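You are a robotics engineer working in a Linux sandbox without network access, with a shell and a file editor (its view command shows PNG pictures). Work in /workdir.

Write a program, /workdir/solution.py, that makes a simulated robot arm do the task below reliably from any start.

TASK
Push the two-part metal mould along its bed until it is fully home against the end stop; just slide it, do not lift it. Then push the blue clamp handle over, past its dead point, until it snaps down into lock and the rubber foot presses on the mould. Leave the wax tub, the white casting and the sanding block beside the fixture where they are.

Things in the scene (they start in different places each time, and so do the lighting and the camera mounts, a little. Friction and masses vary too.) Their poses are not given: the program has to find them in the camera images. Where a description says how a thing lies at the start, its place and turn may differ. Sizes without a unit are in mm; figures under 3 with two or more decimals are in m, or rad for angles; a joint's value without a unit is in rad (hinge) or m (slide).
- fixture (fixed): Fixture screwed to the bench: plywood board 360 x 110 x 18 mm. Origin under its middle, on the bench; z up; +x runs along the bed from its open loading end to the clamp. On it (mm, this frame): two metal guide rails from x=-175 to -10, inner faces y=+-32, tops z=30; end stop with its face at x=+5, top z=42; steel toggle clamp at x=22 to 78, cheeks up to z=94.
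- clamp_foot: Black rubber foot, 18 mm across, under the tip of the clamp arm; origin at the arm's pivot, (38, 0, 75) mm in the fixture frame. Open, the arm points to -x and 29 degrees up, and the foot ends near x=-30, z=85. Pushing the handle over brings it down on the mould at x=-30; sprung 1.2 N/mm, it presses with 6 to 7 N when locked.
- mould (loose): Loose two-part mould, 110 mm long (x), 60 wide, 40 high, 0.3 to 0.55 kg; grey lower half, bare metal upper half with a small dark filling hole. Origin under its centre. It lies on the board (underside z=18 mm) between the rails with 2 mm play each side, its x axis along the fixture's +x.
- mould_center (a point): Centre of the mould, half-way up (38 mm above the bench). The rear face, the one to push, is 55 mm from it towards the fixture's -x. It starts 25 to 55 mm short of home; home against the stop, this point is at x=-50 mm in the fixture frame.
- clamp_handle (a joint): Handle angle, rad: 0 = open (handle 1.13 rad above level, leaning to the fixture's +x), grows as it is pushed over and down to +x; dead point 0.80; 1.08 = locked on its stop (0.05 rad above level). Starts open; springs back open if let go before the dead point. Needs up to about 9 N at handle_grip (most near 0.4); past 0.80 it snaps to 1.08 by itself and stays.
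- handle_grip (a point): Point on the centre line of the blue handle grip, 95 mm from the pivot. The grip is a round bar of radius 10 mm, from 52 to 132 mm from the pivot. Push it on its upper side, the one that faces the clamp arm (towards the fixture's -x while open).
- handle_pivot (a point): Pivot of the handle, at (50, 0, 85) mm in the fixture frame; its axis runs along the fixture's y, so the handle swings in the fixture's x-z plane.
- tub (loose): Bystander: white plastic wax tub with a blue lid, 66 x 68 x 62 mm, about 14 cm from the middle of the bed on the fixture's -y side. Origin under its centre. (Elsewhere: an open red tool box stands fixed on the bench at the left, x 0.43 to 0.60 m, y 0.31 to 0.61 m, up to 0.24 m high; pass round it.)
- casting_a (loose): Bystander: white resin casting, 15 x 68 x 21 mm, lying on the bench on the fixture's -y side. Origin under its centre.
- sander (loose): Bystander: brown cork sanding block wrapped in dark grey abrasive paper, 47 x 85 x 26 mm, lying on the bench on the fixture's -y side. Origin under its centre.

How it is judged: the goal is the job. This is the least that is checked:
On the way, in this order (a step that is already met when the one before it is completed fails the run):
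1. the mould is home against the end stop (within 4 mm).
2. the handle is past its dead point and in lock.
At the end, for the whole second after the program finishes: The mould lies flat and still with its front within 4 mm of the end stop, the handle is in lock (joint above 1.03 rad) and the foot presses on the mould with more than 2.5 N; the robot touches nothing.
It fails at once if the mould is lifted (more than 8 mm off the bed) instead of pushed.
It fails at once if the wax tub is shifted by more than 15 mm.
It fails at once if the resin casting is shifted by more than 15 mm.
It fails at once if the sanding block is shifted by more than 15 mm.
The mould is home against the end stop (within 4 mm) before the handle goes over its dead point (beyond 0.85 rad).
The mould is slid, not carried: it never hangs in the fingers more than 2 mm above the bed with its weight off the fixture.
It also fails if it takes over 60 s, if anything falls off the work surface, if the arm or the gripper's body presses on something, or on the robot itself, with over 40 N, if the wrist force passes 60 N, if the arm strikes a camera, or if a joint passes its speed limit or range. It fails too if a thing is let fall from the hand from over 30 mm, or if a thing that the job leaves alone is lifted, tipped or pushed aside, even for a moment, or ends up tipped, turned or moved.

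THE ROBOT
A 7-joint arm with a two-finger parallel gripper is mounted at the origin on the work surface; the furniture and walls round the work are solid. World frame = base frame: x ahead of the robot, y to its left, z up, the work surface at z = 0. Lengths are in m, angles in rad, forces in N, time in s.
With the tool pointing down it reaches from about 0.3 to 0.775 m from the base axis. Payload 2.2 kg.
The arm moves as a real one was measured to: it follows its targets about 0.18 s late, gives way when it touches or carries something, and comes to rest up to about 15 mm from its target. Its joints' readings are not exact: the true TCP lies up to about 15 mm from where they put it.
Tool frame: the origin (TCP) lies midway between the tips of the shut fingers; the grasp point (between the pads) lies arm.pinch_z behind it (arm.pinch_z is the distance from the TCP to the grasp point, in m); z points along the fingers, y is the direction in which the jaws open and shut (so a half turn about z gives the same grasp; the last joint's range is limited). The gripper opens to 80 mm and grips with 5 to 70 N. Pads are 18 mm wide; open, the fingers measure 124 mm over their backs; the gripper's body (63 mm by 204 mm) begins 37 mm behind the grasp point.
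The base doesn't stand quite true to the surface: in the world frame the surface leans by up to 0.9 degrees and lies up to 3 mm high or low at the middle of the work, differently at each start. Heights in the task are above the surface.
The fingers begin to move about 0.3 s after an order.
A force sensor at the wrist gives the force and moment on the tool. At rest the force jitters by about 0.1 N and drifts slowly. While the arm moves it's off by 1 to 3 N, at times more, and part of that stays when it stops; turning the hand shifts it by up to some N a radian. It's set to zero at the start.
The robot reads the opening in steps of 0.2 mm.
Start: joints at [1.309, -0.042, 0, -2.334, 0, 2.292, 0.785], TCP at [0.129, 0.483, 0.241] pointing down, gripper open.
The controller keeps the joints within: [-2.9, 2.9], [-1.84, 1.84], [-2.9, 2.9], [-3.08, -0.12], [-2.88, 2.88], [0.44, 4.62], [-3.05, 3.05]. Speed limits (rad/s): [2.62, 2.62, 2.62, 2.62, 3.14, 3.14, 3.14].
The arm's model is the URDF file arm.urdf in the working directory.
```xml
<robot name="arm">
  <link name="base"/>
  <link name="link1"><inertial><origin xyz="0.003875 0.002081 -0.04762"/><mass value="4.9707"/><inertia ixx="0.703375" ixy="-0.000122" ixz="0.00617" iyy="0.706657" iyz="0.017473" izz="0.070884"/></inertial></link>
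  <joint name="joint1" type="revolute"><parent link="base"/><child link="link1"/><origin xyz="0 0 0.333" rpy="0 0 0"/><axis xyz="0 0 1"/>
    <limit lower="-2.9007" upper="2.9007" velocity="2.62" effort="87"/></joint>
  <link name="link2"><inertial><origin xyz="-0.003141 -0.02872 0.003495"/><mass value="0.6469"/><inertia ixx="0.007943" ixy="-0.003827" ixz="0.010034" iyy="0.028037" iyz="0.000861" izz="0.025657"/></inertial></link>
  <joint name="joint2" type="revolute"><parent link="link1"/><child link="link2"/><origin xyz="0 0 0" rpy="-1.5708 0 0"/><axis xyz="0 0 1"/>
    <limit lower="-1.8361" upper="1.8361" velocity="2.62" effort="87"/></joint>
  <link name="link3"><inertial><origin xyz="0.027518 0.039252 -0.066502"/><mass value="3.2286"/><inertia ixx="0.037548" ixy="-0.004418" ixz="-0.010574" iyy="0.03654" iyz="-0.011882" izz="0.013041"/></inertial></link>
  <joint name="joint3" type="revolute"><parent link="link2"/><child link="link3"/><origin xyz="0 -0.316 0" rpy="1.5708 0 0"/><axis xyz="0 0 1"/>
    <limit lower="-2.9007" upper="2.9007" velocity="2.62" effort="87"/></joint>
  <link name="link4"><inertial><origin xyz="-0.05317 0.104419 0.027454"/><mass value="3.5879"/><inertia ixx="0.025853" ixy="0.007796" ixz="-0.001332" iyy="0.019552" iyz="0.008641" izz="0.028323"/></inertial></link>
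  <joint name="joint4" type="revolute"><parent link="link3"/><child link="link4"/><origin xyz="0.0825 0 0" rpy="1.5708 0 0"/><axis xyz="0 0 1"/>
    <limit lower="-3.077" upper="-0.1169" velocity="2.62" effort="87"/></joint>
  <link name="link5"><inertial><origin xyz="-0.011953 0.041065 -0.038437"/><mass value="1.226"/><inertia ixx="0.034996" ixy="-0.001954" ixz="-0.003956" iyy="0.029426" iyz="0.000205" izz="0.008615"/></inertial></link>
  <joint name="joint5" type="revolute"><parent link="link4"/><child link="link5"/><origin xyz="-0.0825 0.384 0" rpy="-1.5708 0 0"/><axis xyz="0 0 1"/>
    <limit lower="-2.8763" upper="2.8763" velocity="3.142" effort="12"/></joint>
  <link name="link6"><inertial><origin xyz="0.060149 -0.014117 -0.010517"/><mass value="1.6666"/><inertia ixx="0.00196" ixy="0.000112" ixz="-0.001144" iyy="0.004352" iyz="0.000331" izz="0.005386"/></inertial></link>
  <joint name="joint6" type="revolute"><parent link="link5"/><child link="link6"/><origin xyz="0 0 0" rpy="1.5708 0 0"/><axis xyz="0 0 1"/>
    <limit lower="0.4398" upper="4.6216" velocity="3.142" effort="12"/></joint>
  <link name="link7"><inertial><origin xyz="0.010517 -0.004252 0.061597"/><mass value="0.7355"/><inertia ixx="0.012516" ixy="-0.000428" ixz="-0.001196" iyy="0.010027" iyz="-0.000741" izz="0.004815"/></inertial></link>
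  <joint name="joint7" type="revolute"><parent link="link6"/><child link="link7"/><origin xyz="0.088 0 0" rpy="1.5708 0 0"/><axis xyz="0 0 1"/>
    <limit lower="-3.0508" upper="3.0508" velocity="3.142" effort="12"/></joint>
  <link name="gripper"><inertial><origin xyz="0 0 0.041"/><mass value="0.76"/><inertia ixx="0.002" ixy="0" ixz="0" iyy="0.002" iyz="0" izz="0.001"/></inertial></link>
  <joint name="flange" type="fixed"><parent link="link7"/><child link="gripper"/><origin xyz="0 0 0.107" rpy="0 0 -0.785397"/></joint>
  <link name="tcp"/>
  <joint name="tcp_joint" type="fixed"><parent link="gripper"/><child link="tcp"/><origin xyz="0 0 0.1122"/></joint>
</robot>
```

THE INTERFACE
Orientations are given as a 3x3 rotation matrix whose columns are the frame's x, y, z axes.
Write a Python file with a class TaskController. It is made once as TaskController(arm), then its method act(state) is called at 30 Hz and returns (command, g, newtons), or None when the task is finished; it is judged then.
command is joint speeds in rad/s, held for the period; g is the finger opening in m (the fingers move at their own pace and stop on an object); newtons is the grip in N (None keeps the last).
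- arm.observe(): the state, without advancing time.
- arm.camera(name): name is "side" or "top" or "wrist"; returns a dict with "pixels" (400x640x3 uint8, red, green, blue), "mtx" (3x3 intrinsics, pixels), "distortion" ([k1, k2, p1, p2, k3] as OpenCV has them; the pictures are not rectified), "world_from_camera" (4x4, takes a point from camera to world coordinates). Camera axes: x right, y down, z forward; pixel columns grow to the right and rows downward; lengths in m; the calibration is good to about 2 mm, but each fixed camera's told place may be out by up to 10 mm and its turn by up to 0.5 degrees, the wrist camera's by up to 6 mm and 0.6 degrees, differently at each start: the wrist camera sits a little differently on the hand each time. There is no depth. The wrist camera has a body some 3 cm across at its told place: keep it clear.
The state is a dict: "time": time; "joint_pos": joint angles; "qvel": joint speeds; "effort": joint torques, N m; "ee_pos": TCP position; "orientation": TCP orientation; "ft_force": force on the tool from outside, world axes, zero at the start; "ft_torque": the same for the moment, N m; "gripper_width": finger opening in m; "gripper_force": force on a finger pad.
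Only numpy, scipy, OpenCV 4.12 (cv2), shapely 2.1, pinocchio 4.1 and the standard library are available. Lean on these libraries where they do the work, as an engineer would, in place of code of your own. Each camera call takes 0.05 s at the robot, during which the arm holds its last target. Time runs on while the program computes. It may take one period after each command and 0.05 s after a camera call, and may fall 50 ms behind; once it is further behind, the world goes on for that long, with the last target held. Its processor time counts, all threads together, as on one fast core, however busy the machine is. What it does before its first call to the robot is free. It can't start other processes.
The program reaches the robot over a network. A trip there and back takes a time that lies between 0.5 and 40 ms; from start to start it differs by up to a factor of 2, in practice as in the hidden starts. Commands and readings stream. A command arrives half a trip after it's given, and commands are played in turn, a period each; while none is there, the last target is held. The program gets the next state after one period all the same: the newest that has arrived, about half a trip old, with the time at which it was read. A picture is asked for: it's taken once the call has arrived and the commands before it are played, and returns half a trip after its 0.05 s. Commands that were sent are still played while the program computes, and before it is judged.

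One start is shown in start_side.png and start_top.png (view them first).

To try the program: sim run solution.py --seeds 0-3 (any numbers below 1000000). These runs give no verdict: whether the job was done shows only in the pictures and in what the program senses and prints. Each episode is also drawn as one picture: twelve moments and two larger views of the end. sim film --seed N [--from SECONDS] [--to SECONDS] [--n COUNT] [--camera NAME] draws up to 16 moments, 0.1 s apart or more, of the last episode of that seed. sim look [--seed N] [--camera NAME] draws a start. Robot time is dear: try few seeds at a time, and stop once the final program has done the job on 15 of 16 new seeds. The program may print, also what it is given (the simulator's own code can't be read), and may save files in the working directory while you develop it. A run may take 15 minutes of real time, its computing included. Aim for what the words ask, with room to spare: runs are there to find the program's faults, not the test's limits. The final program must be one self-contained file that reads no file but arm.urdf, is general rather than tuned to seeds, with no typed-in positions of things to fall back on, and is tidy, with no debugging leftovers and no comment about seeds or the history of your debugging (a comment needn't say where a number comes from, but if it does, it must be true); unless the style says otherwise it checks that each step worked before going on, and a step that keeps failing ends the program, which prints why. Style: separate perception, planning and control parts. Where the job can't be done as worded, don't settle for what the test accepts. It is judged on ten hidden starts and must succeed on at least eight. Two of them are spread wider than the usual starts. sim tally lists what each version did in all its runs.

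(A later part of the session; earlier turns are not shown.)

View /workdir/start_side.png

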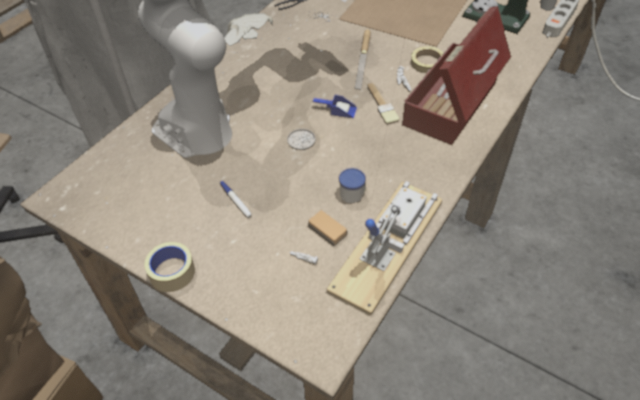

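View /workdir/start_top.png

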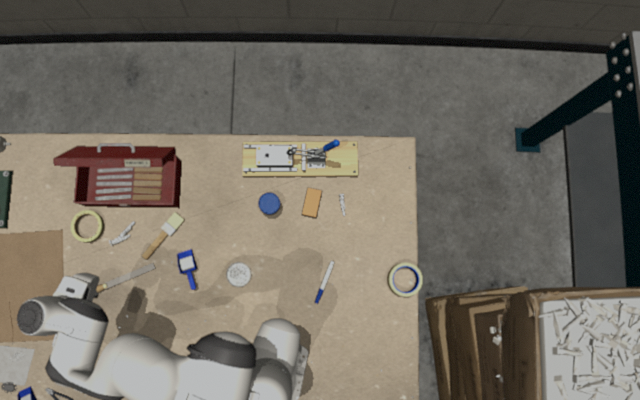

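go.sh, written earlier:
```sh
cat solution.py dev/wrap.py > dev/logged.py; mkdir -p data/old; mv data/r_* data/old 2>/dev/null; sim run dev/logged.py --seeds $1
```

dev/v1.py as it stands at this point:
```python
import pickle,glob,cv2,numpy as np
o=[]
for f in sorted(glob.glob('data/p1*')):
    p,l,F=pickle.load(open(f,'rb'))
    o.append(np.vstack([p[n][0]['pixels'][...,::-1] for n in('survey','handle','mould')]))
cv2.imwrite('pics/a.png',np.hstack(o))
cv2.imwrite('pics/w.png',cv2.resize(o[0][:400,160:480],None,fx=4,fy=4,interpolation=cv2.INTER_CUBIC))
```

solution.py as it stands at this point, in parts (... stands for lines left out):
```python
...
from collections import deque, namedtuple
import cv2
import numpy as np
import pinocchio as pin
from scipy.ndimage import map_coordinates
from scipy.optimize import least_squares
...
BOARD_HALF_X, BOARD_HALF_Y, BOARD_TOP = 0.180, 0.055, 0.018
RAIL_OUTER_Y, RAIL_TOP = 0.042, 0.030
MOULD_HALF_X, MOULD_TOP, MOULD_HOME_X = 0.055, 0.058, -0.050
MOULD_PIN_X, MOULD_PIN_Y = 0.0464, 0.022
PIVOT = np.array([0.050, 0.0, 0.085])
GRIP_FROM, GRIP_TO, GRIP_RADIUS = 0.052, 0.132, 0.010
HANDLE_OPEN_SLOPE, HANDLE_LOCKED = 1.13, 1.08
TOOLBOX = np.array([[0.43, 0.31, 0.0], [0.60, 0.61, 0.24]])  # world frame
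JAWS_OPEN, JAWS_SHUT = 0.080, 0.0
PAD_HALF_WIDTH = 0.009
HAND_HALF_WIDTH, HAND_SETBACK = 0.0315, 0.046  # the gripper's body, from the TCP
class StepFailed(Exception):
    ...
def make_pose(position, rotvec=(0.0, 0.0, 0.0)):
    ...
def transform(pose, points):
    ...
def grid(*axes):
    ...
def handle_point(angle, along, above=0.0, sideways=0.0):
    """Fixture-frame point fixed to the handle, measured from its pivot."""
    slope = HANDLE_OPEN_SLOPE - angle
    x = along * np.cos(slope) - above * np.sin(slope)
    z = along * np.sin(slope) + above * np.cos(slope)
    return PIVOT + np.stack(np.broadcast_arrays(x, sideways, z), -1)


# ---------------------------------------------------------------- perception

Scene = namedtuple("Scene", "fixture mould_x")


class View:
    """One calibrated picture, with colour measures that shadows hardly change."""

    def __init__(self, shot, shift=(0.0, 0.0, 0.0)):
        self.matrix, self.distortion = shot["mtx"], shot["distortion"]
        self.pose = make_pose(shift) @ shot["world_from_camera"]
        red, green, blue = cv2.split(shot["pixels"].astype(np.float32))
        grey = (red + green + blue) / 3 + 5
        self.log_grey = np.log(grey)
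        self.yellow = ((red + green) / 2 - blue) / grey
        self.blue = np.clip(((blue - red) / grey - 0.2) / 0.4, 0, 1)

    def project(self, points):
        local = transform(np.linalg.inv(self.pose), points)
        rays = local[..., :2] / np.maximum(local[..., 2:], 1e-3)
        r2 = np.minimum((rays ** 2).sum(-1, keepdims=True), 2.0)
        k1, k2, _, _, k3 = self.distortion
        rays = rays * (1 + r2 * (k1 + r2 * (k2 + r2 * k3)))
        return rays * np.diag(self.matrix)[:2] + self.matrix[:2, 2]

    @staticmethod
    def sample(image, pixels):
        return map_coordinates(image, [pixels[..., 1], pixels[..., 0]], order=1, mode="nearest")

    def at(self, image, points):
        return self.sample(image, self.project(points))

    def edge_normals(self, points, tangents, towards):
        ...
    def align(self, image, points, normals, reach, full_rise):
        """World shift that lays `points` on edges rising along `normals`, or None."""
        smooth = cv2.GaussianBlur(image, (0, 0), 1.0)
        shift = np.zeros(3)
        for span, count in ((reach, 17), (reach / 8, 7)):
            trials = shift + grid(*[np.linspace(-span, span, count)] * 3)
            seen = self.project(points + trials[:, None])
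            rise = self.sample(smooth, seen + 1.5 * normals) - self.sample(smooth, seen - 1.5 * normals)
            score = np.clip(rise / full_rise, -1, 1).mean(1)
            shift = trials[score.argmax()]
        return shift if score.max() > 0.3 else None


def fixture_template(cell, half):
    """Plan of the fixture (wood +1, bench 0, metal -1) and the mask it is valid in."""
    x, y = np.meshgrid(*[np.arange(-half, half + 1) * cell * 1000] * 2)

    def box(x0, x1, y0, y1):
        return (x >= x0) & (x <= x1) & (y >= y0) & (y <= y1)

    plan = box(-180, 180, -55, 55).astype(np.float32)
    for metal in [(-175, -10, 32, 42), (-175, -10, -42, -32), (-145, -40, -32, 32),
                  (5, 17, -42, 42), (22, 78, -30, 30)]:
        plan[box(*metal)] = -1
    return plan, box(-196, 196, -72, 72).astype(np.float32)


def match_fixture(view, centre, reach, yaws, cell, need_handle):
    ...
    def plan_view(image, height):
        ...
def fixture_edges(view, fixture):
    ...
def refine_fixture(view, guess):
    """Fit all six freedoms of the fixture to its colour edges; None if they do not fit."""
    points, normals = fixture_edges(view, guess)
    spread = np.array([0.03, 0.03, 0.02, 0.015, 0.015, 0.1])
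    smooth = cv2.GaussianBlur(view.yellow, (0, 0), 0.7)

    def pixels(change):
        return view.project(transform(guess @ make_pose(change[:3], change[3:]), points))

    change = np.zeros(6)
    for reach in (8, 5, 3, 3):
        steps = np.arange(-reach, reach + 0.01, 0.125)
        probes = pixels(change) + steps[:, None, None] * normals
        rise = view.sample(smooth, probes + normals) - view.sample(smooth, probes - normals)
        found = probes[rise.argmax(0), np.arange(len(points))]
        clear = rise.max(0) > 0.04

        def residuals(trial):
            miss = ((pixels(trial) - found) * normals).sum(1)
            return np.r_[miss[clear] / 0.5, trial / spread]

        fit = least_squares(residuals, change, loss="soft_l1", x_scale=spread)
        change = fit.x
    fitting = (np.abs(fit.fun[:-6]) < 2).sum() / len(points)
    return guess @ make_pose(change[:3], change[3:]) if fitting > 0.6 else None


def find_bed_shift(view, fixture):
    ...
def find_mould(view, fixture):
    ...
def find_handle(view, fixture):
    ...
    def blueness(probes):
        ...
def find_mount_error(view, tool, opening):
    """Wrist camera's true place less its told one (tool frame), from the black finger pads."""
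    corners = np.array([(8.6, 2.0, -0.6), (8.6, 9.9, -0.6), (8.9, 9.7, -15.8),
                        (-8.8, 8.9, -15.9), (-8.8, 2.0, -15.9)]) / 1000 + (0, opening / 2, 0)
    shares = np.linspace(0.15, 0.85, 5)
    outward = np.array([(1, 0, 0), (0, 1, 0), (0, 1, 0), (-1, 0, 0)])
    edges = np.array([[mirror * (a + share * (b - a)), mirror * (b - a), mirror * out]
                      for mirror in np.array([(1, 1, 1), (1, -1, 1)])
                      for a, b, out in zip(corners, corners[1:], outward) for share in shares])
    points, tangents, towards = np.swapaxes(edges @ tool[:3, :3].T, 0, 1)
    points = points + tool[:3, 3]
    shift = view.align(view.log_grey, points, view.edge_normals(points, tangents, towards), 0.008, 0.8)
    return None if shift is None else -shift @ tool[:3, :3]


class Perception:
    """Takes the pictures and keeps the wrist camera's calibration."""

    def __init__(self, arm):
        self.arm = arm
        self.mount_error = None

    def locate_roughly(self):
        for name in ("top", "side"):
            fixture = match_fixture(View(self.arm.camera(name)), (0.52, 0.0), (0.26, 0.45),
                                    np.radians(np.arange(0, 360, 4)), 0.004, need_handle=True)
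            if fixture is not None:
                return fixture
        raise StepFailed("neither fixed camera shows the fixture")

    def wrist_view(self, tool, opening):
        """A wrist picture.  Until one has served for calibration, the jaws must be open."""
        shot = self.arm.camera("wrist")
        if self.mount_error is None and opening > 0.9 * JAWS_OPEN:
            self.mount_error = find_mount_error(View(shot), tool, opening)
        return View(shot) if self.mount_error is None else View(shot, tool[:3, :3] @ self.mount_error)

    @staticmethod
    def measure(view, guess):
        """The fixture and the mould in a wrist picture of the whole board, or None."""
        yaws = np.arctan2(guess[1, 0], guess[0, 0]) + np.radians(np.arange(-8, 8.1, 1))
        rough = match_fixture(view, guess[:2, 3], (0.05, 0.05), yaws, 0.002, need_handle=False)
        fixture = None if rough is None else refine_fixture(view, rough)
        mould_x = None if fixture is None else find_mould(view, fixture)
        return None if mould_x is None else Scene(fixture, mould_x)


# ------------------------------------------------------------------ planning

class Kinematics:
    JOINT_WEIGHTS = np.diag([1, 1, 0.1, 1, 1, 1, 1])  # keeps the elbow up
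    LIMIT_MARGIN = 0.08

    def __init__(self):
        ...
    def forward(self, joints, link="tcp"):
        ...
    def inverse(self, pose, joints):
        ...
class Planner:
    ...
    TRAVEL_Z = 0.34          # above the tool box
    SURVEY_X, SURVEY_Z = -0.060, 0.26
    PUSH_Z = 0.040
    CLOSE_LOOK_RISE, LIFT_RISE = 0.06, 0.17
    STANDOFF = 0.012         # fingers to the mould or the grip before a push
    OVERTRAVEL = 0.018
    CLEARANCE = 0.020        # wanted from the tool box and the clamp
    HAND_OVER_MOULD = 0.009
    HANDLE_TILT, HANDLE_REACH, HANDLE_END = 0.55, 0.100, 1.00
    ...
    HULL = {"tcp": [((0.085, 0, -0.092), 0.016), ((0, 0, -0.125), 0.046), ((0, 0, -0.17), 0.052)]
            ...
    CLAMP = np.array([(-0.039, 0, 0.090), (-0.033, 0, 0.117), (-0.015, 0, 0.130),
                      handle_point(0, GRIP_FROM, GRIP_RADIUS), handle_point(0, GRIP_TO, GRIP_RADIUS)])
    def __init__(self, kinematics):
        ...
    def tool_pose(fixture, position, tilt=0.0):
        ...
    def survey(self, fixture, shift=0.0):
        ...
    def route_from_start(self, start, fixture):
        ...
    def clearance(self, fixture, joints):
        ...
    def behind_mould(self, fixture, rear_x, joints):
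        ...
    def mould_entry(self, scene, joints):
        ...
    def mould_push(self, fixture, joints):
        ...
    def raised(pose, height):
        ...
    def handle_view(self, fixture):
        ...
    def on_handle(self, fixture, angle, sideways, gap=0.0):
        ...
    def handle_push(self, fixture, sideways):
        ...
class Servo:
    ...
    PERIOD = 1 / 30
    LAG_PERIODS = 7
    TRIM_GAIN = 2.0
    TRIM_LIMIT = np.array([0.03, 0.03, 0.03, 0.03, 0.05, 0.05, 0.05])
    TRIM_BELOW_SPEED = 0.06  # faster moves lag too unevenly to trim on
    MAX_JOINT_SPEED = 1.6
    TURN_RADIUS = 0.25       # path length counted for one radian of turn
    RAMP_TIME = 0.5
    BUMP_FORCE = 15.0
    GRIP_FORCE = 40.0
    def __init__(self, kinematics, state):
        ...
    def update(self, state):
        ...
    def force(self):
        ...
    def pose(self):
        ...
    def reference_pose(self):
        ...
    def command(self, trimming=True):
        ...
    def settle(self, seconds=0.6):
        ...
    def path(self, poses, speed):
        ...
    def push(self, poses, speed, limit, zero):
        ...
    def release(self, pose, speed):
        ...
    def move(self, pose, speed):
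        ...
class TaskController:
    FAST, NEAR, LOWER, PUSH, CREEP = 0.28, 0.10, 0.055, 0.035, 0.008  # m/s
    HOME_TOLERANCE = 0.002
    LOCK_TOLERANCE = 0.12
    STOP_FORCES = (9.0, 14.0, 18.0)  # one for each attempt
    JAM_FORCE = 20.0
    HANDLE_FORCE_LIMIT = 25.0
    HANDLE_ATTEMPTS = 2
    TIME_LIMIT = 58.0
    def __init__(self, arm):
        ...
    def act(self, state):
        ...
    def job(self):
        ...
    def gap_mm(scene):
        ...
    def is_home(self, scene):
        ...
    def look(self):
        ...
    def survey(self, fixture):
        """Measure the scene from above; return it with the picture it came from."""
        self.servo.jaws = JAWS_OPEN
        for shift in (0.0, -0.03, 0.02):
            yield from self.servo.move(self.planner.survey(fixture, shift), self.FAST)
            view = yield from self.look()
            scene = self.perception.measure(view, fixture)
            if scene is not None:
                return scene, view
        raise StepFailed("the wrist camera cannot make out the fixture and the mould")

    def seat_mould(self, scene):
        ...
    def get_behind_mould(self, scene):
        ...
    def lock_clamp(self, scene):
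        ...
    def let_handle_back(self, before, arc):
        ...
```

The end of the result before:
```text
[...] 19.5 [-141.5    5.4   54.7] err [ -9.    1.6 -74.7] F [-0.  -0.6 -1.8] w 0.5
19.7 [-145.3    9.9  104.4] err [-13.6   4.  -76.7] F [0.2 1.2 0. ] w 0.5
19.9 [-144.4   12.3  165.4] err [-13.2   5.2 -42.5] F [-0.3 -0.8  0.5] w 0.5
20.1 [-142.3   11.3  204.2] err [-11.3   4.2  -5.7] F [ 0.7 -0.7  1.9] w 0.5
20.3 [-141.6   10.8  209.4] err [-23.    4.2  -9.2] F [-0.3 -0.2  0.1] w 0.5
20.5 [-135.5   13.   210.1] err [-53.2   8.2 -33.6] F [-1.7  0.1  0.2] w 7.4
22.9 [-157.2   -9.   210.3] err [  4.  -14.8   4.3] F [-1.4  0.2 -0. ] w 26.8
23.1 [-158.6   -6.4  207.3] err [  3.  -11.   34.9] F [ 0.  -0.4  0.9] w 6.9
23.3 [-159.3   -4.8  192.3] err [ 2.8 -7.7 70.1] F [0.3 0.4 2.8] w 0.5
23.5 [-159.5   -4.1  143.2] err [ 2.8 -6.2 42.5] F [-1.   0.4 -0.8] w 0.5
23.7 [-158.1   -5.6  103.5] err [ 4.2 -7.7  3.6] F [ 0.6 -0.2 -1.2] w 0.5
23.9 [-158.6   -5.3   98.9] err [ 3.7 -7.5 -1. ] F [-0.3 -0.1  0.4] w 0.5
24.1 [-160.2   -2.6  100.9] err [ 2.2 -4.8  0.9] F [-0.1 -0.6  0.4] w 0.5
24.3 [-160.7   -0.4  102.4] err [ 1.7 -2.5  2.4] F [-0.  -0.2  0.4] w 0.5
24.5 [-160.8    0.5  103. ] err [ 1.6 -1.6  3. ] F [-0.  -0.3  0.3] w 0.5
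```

```bash
cd /workdir; cp solution.py dev/sol_old.py; python - <<'E'
s=open('solution.py').read()
def rep(a,b):
    global s
    assert s.count(a)==1,a
    s=s.replace(a,b)
def between(a,b,new):
    global s
    i=s.index(a);j=s.index(b,i);s=s[:i]+new+s[j:]
rep("(-145, -40, -32, 32)","(-105, -50, -32, 32)")
rep('''    return plan, box(-196, 196, -72, 72).astype(np.float32)''','''    mould_or_not = box(-165, -105, -32, 32) | box(-50, 5, -32, 32)
    return plan, (box(-200, 200, -72, 72) & ~mould_or_not).astype(np.float32)''')
rep('''    fitting = (np.abs(fit.fun[:-6]) < 2).sum() / len(points)
    return guess @ make_pose(change[:3], change[3:]) if fitting > 0.6 else None
''','''    fits = clear & (np.abs(((pixels(change) - found) * normals).sum(1)) < 1.0)
    x, y = points[:, 0], points[:, 1]
    sides = (x == -BOARD_HALF_X, x == BOARD_HALF_X, y == -BOARD_HALF_Y, y == BOARD_HALF_Y)
    if min(fits[side].mean() for side in sides) < 0.5:
        return None
    return guess @ make_pose(change[:3], change[3:])
''')
between("        yaws = np.arctan2(guess","        mould_x = None if",'''        yaws = np.arctan2(guess[1, 0], guess[0, 0]) + np.radians(np.arange(-8, 8.1, 1))
        fixture = refine_fixture(view, guess) if is_close else None
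        if fixture is None:
            rough = match_fixture(view, guess[:2, 3], (0.05, 0.05), yaws, 0.002, need_handle=False)
            fixture = None if rough is None else refine_fixture(view, rough)
''')
between('''    @staticmethod
    def measure''',"# ------------------------------------------------------------------ planning",'''    def measure(self, view):
        """The fixture and the mould in a wrist picture of the whole board, or None."""
        fixture = None if self.last_fit is None else refine_fixture(view, self.last_fit)
        if fixture is None:
            yaws = np.arctan2(self.rough[1, 0], self.rough[0, 0]) + np.radians(np.arange(-8, 8.1, 1))
            match = match_fixture(view, self.rough[:2, 3], (0.05, 0.05), yaws, 0.002, need_handle=False)
            fixture = None if match is None else refine_fixture(view, match)
        mould_x = None if fixture is None else find_mould(view, fixture)
        if mould_x is None:
            return None
        self.last_fit = fixture
        return Scene(fixture, mould_x)


''')
rep('''        self.mount_error = None
''','''        self.mount_error = self.rough = self.last_fit = None
''')
rep('''            if fixture is not None:
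                return fixture
''','''            if fixture is not None:
                self.rough = fixture
                return fixture
''')
rep("self.perception.measure(view, fixture)","self.perception.measure(view)")
rep('"""Takes the pictures and keeps the wrist camera\'s calibration."""','"""Takes the pictures; keeps the wrist camera\'s calibration and the fixture\'s last pose."""')
rep("        return shift if score.max() > 0.3 else None","        return shift if score.max() > 0.3 and np.abs(shift).max() < reach else None")
rep("0.008, 0.8)","0.009, 0.8)")
open('solution.py','w').write(s)
E
cat > dev/reg.py <<'E'
import sys;sys.path.insert(0,'.');sys.path.insert(0,'dev')
import solution as S, sol_old as O
from solution import *
import pickle,glob
np.set_printoptions(precision=1,suppress=True,linewidth=150)
k=Kinematics()
def show(F): return None if F is None else np.r_[F[:3,3]*1000,np.degrees(pin.rpy.matrixToRpy(F[:3,:3]))]
_m=cv2.minMaxLoc;pk=[]
def mm(s): r=_m(s);pk.append(r[1]);return r
cv2.minMaxLoc=mm
for f in sorted(glob.glob('data/old/r_*')+glob.glob('data/r_*')):
    log,pics,sc=pickle.load(open(f,'rb'))
    class A:
        def camera(s,n): return cur
    P=Perception(A());cur=pics[0][1];pk.clear();R=P.locate_roughly();print('rough',show(R),'%.2f'%max(pk))
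    for n,cur,st in pics[1:]:
        if st['gripper_width']<.07: continue
        v=P.wrist_view(k.forward(st['joint_pos']),st['gripper_width']);yaws=np.arctan2(R[1,0],R[0,0])+np.radians(np.arange(-8,8.1))
        o=O.match_fixture(v,R[:2,3],(.05,.05),yaws,.002,False);pk.clear();m=S.match_fixture(v,R[:2,3],(.05,.05),yaws,.002,False)
        s=P.measure(v);bad=[refine_fixture(v,s.fixture@make_pose((d,0,0))) for d in(-.035,-.02,-.012,.012,.02,.035)]
        print('  old',show(o)[:2],'new',show(m)[:2],'%.2f'%max(pk),show(s.fixture),'%.1f'%(s.mould_x*1000),[None if b is None else round(1000*np.linalg.norm(b[:3,3]-s.fixture[:3,3])) for b in bad])
cv2.imwrite('pics/a.png',np.hstack([np.vstack([p[1]['pixels'][...,::-1],cv2.cvtColor(np.clip(View(p[1]).yellow*400,0,255).astype('u1'),8)])[:,120:520] for p in pics[1:5]]))
E
python dev/reg.py
```

View /workdir/pics/a.png

```text
rough [476. -72.   0.   0.   0. -88.] 0.83
  old [492. -72.] new [492. -72.] 0.80 [491.8 -72.    4.4   1.9  -1.3 -86.3] -102.0 [None, None, 0, 0, None, None]
  old [492. -74.] new [492. -72.] 0.78 [492.2 -71.6   4.7   2.3  -1.1 -86.3] -50.0 [None, 0, 0, None, None, None]
  old [492. -74.] new [492. -72.] 0.76 [492.2 -71.7   4.6   2.2  -1.1 -86.3] -50.0 [None, None, 0, None, None, None]
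rough [ 536.   60.    0.    0.    0. -104.] 0.87
  old [548.  46.] new [548.  44.] 0.81 [ 549.9   46.5    7.7    2.5   -0.9 -102.7] -94.0 [None, None, 0, None, None, None]
  old [540.  10.] new [548.  46.] 0.78 [ 549.9   46.9    7.4    2.7   -0.9 -102.7] -50.0 [None, None, 0, 0, None, None]
  old [546.  38.] new [548.  46.] 0.77 [ 549.1   45.7    6.7    2.2   -0.9 -102.6] -50.2 [None, None, 0, 0, None, None]
  old [540.  10.] new [548.  46.] 0.76 [ 549.8   46.7    7.2    2.5   -0.8 -102.7] -49.5 [None, None, 0, 0, None, None]
  old [540.  10.] new [548.  46.] 0.77 [ 549.3   46.1    6.7    2.4   -1.  -102.7] -49.5 [None, None, 0, 0, None, None]
```

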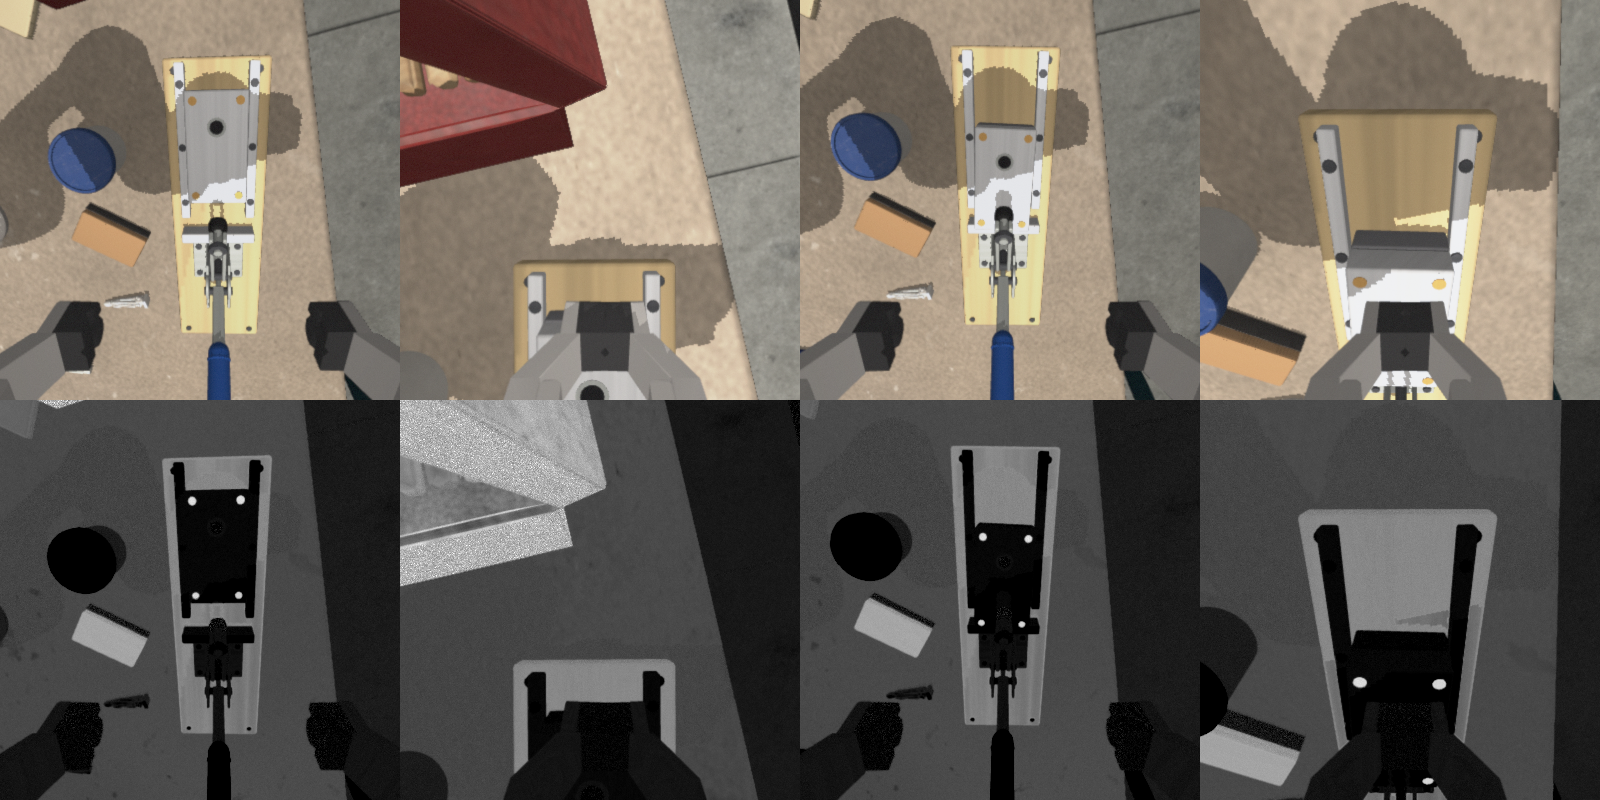

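```bash
cd /workdir; sed -i 's/for reach in (8, 5, 3, 3)/for reach in (12, 8, 4, 3)/' solution.py; python dev/reg.py | cut -c40-; bash dev/go.sh 12,24,26,31 2>&1 | head -60
```

```text
.83
[491.9 -72.1   4.4   1.9  -1.2 -86.3] -102.0 [0, 0, 0, 0, None, None]
[492.2 -71.5   4.7   2.3  -1.1 -86.3] -50.0 [0, 0, 0, 0, None, None]
[492.2 -71.7   4.6   2.2  -1.1 -86.3] -50.2 [0, 0, 0, 0, None, None]
04.] 0.87
[ 549.9   46.5    7.7    2.4   -0.9 -102.7] -94.0 [0, 0, 0, 0, None, None]
[ 549.9   46.9    7.4    2.7   -0.9 -102.7] -50.0 [0, 0, 0, 0, None, None]
[ 549.1   45.7    6.7    2.2   -0.9 -102.6] -50.2 [0, 0, 0, 0, 0, None]
[ 549.8   46.7    7.2    2.5   -0.8 -102.7] -49.5 [0, 0, 0, 0, None, None]
[ 549.3   46.1    6.7    2.4   -1.  -102.7] -49.5 [0, 0, 0, None, 0, None]
seed 12: ran (35.23 s, 0.96 s of it while the program computed)
  peaks (forces smoothed over 0.04 s; joint_speed as a share of its limit): {'wrist_N': 11.43, 'joint_speed': 0.39}
  printed:
      t=6.2 [549.9  46.5   7.7] [   2.4   -0.9 -102.7] gap 44.0 [-1.2 -0.1  3.4]
      bed shift [-0.9 -3.8 -0.4]
      t=21.9 [549.7  46.7   7.6] [   2.2   -0.9 -102.6] gap 0.2 [-1.2 -0.1  3.4]
      handle 0.04 0.2
      t=33.8 [549.9  46.5   7.2] [   2.5   -1.1 -102.7] gap -0.3 [-1.2 -0.1  3.4]
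      handle 1.07 0.3
    Done: the clamp is locked and the mould is home (gap -0.3 mm).
seed 24: ran (33.7 s, 0.93 s of it while the program computed)
  peaks (forces smoothed over 0.04 s; joint_speed as a share of its limit): {'wrist_N': 10.26, 'joint_speed': 0.5}
  printed:
      t=6.8 [ 485.  -224.1   11.3] [  1.2  -3.  -89.3] gap 36.0 [-2.9  4.2 -3. ]
      bed shift [-5.7  1.9  1.4]
      t=20.4 [ 485.3 -224.2   11.3] [  2.4  -3.2 -89.3] gap -1.8 [-2.9  4.2 -3. ]
      handle 0.30 2.3
      t=32.3 [ 485.1 -223.9   11.7] [  1.4  -3.2 -89.2] gap -1.8 [-2.9  4.2 -3. ]
      handle 1.15 0.3
    Done: the clamp is locked and the mould is home (gap -1.8 mm).
seed 26: ran (33.03 s, 0.93 s of it while the program computed)
  peaks (forces smoothed over 0.04 s; joint_speed as a share of its limit): {'wrist_N': 9.93, 'joint_speed': 0.47}
  printed:
      t=6.9 [ 577.  -204.     5.8] [  0.2  -2.1 -81.5] gap 30.0 [5.6 1.  2.2]
      bed shift [-6.7  2.2  1.4]
      t=19.8 [ 577.2 -203.9    5.2] [  0.5  -2.1 -81.5] gap -0.0 [5.6 1.  2.2]
      handle 0.02 1.4
      t=31.6 [ 577.2 -204.1    5.1] [  0.6  -2.1 -81.5] gap -0.3 [5.6 1.  2.2]
      handle 1.07 -0.4
    Done: the clamp is locked and the mould is home (gap -0.3 mm).
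seed 31: ran (33.59 s, 0.99 s of it while the program computed)
  peaks (forces smoothed over 0.04 s; joint_speed as a share of its limit): {'wrist_N': 10.31, 'joint_speed': 0.44}
  printed:
      t=6.8 [ 589.3 -122.3   10.5] [  3.1  -1.2 -91. ] gap 33.7 [-1.7 -4.4  0. ]
      bed shift [-5.8 -2.4  1.4]
      t=20.3 [ 589.5 -121.7   10.6] [  3.4  -1.2 -91. ] gap -1.3 [-1.7 -4.4  0. ]
      handle -0.01 2.4
      t=32.1 [ 589.4 -121.7   10.8] [  3.3  -1.1 -91. ] gap -1.0 [-1.7 -4.4  0. ]
      handle 1.08 0.8
    Done: the clamp is locked and the mould is home (gap -1.0 mm).
seed 12 drawn, picture: /workdir/pics/film_46_12.png
seed 24 drawn, picture: /workdir/pics/film_46_24.png
seed 26 drawn, picture: /workdir/pics/film_46_26.png
seed 31 drawn, picture: /workdir/pics/film_46_31.png
4 run
```

```bash
cd /workdir; cat > dev/t5.py <<'E'
import sys;sys.path.insert(0,'.')
from solution import *
import pickle,glob
np.set_printoptions(precision=1,suppress=True,linewidth=150)
k=Kinematics();o=[]
for f in sorted(glob.glob('data/r_*')):
    log,pics,sc=pickle.load(open(f,'rb'))
    class A:
        def camera(s,n): return cur
    P=Perception(A());cur=pics[0][1];R=P.locate_roughly()
    for n,cur,st in pics[1:]:
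        if st['gripper_width']<.07: continue
        v=P.wrist_view(k.forward(st['joint_pos']),st['gripper_width']);s=P.measure(v)
    pts,nr=fixture_edges(v,s.fixture);steps=np.arange(-3,3,.05);pr=v.project(transform(s.fixture,pts))+steps[:,None,None]*nr
    sm=cv2.GaussianBlur(v.yellow,(0,0),.7);r=steps[(v.sample(sm,pr+nr)-v.sample(sm,pr-nr)).argmax(0)]
    print(s.mould_x,cur['mtx'][0,0]);print(r[:30:3],r[30:46].mean(),r[46:66:3]);print(r[66:96:3],r[96:112].mean(),r[112::3])
    im=cv2.resize(cur['pixels'][20:390,240:420,::-1],None,fx=3,fy=3,interpolation=cv2.INTER_CUBIC)
    pins=grid([-MOULD_PIN_X,MOULD_PIN_X],[-.022,.022],[MOULD_TOP])+(-.05,0,0)
    for p in v.project(transform(s.fixture,np.r_[pts,pins,grid([.005],[-.04,.04],[.018,.042])])): cv2.circle(im,tuple(((p-(240,20)+.5)*3).astype(int)),1,(0,0,255),-1)
    o.append(im)
cv2.imwrite('pics/a.png',np.hstack(o))
E
python dev/t5.py
```

View /workdir/pics/a.png

```text
-0.04974999999999993 293.4504636848709
[-0.   0.4  0.  -0.2 -0.2 -0.1  0.1 -0.6 -0.1  0.4] -0.006250000000010636 [-0.1  0.2  0.4 -0.4 -0.3 -0.2 -0.2]
[ 0.1  0.   0.2  0.4 -0.2  0.3 -0.1 -0.4  0.3  0.2] 0.015624999999989286 [-0.  -0.1 -0.1 -0.3  0.5  0.3  0.1]
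-0.04899999999999993 293.4504636848709
[ 0.1 -0.2  0.7 -0.2 -0.   0.3 -0.3  0.2 -0.1  0.6] -0.009375000000010625 [-0.   0.1  0.2  0.1  0.1  0.  -0.1]
[ 0.2 -0.2 -0.3 -0.4 -0.2  0.   0.4 -0.1  0.4  0.1] 0.03124999999998923 [-0.3 -0.2 -0.1 -0.  -0.  -0.1 -0.1]
-0.04824999999999993 293.4504636848709
[-0.8 -0.5  0.   0.7  0.5  0.6  0.7  0.9  1.3  1.8] -0.09687500000001031 [-0.   0.3  0.6 -0.1  0.1  0.2  0.3]
[-0.5 -0.4 -0.1  0.3  0.8  0.4  1.1  0.9  0.7  1.6] -0.17187500000001005 [ 0.2  0.  -0.1 -0.3  0.4  0.1 -0.2]
-0.04974999999999993 293.4504636848709
[ 0.3 -0.1 -0.4  0.5 -0.4 -0.3  0.   0.4 -0.1 -0.4] -0.012500000000010614 [-0.4 -0.1  0.   0.1  0.2  0.2  0.2]
[ 0.5  0.3  0.3  0.4 -0.3  0.1 -0.4  0.2 -0.1 -0.3] -0.05937500000001045 [-0.4  0.6  0.6 -0.4 -0.5  0.3  0.1]
```

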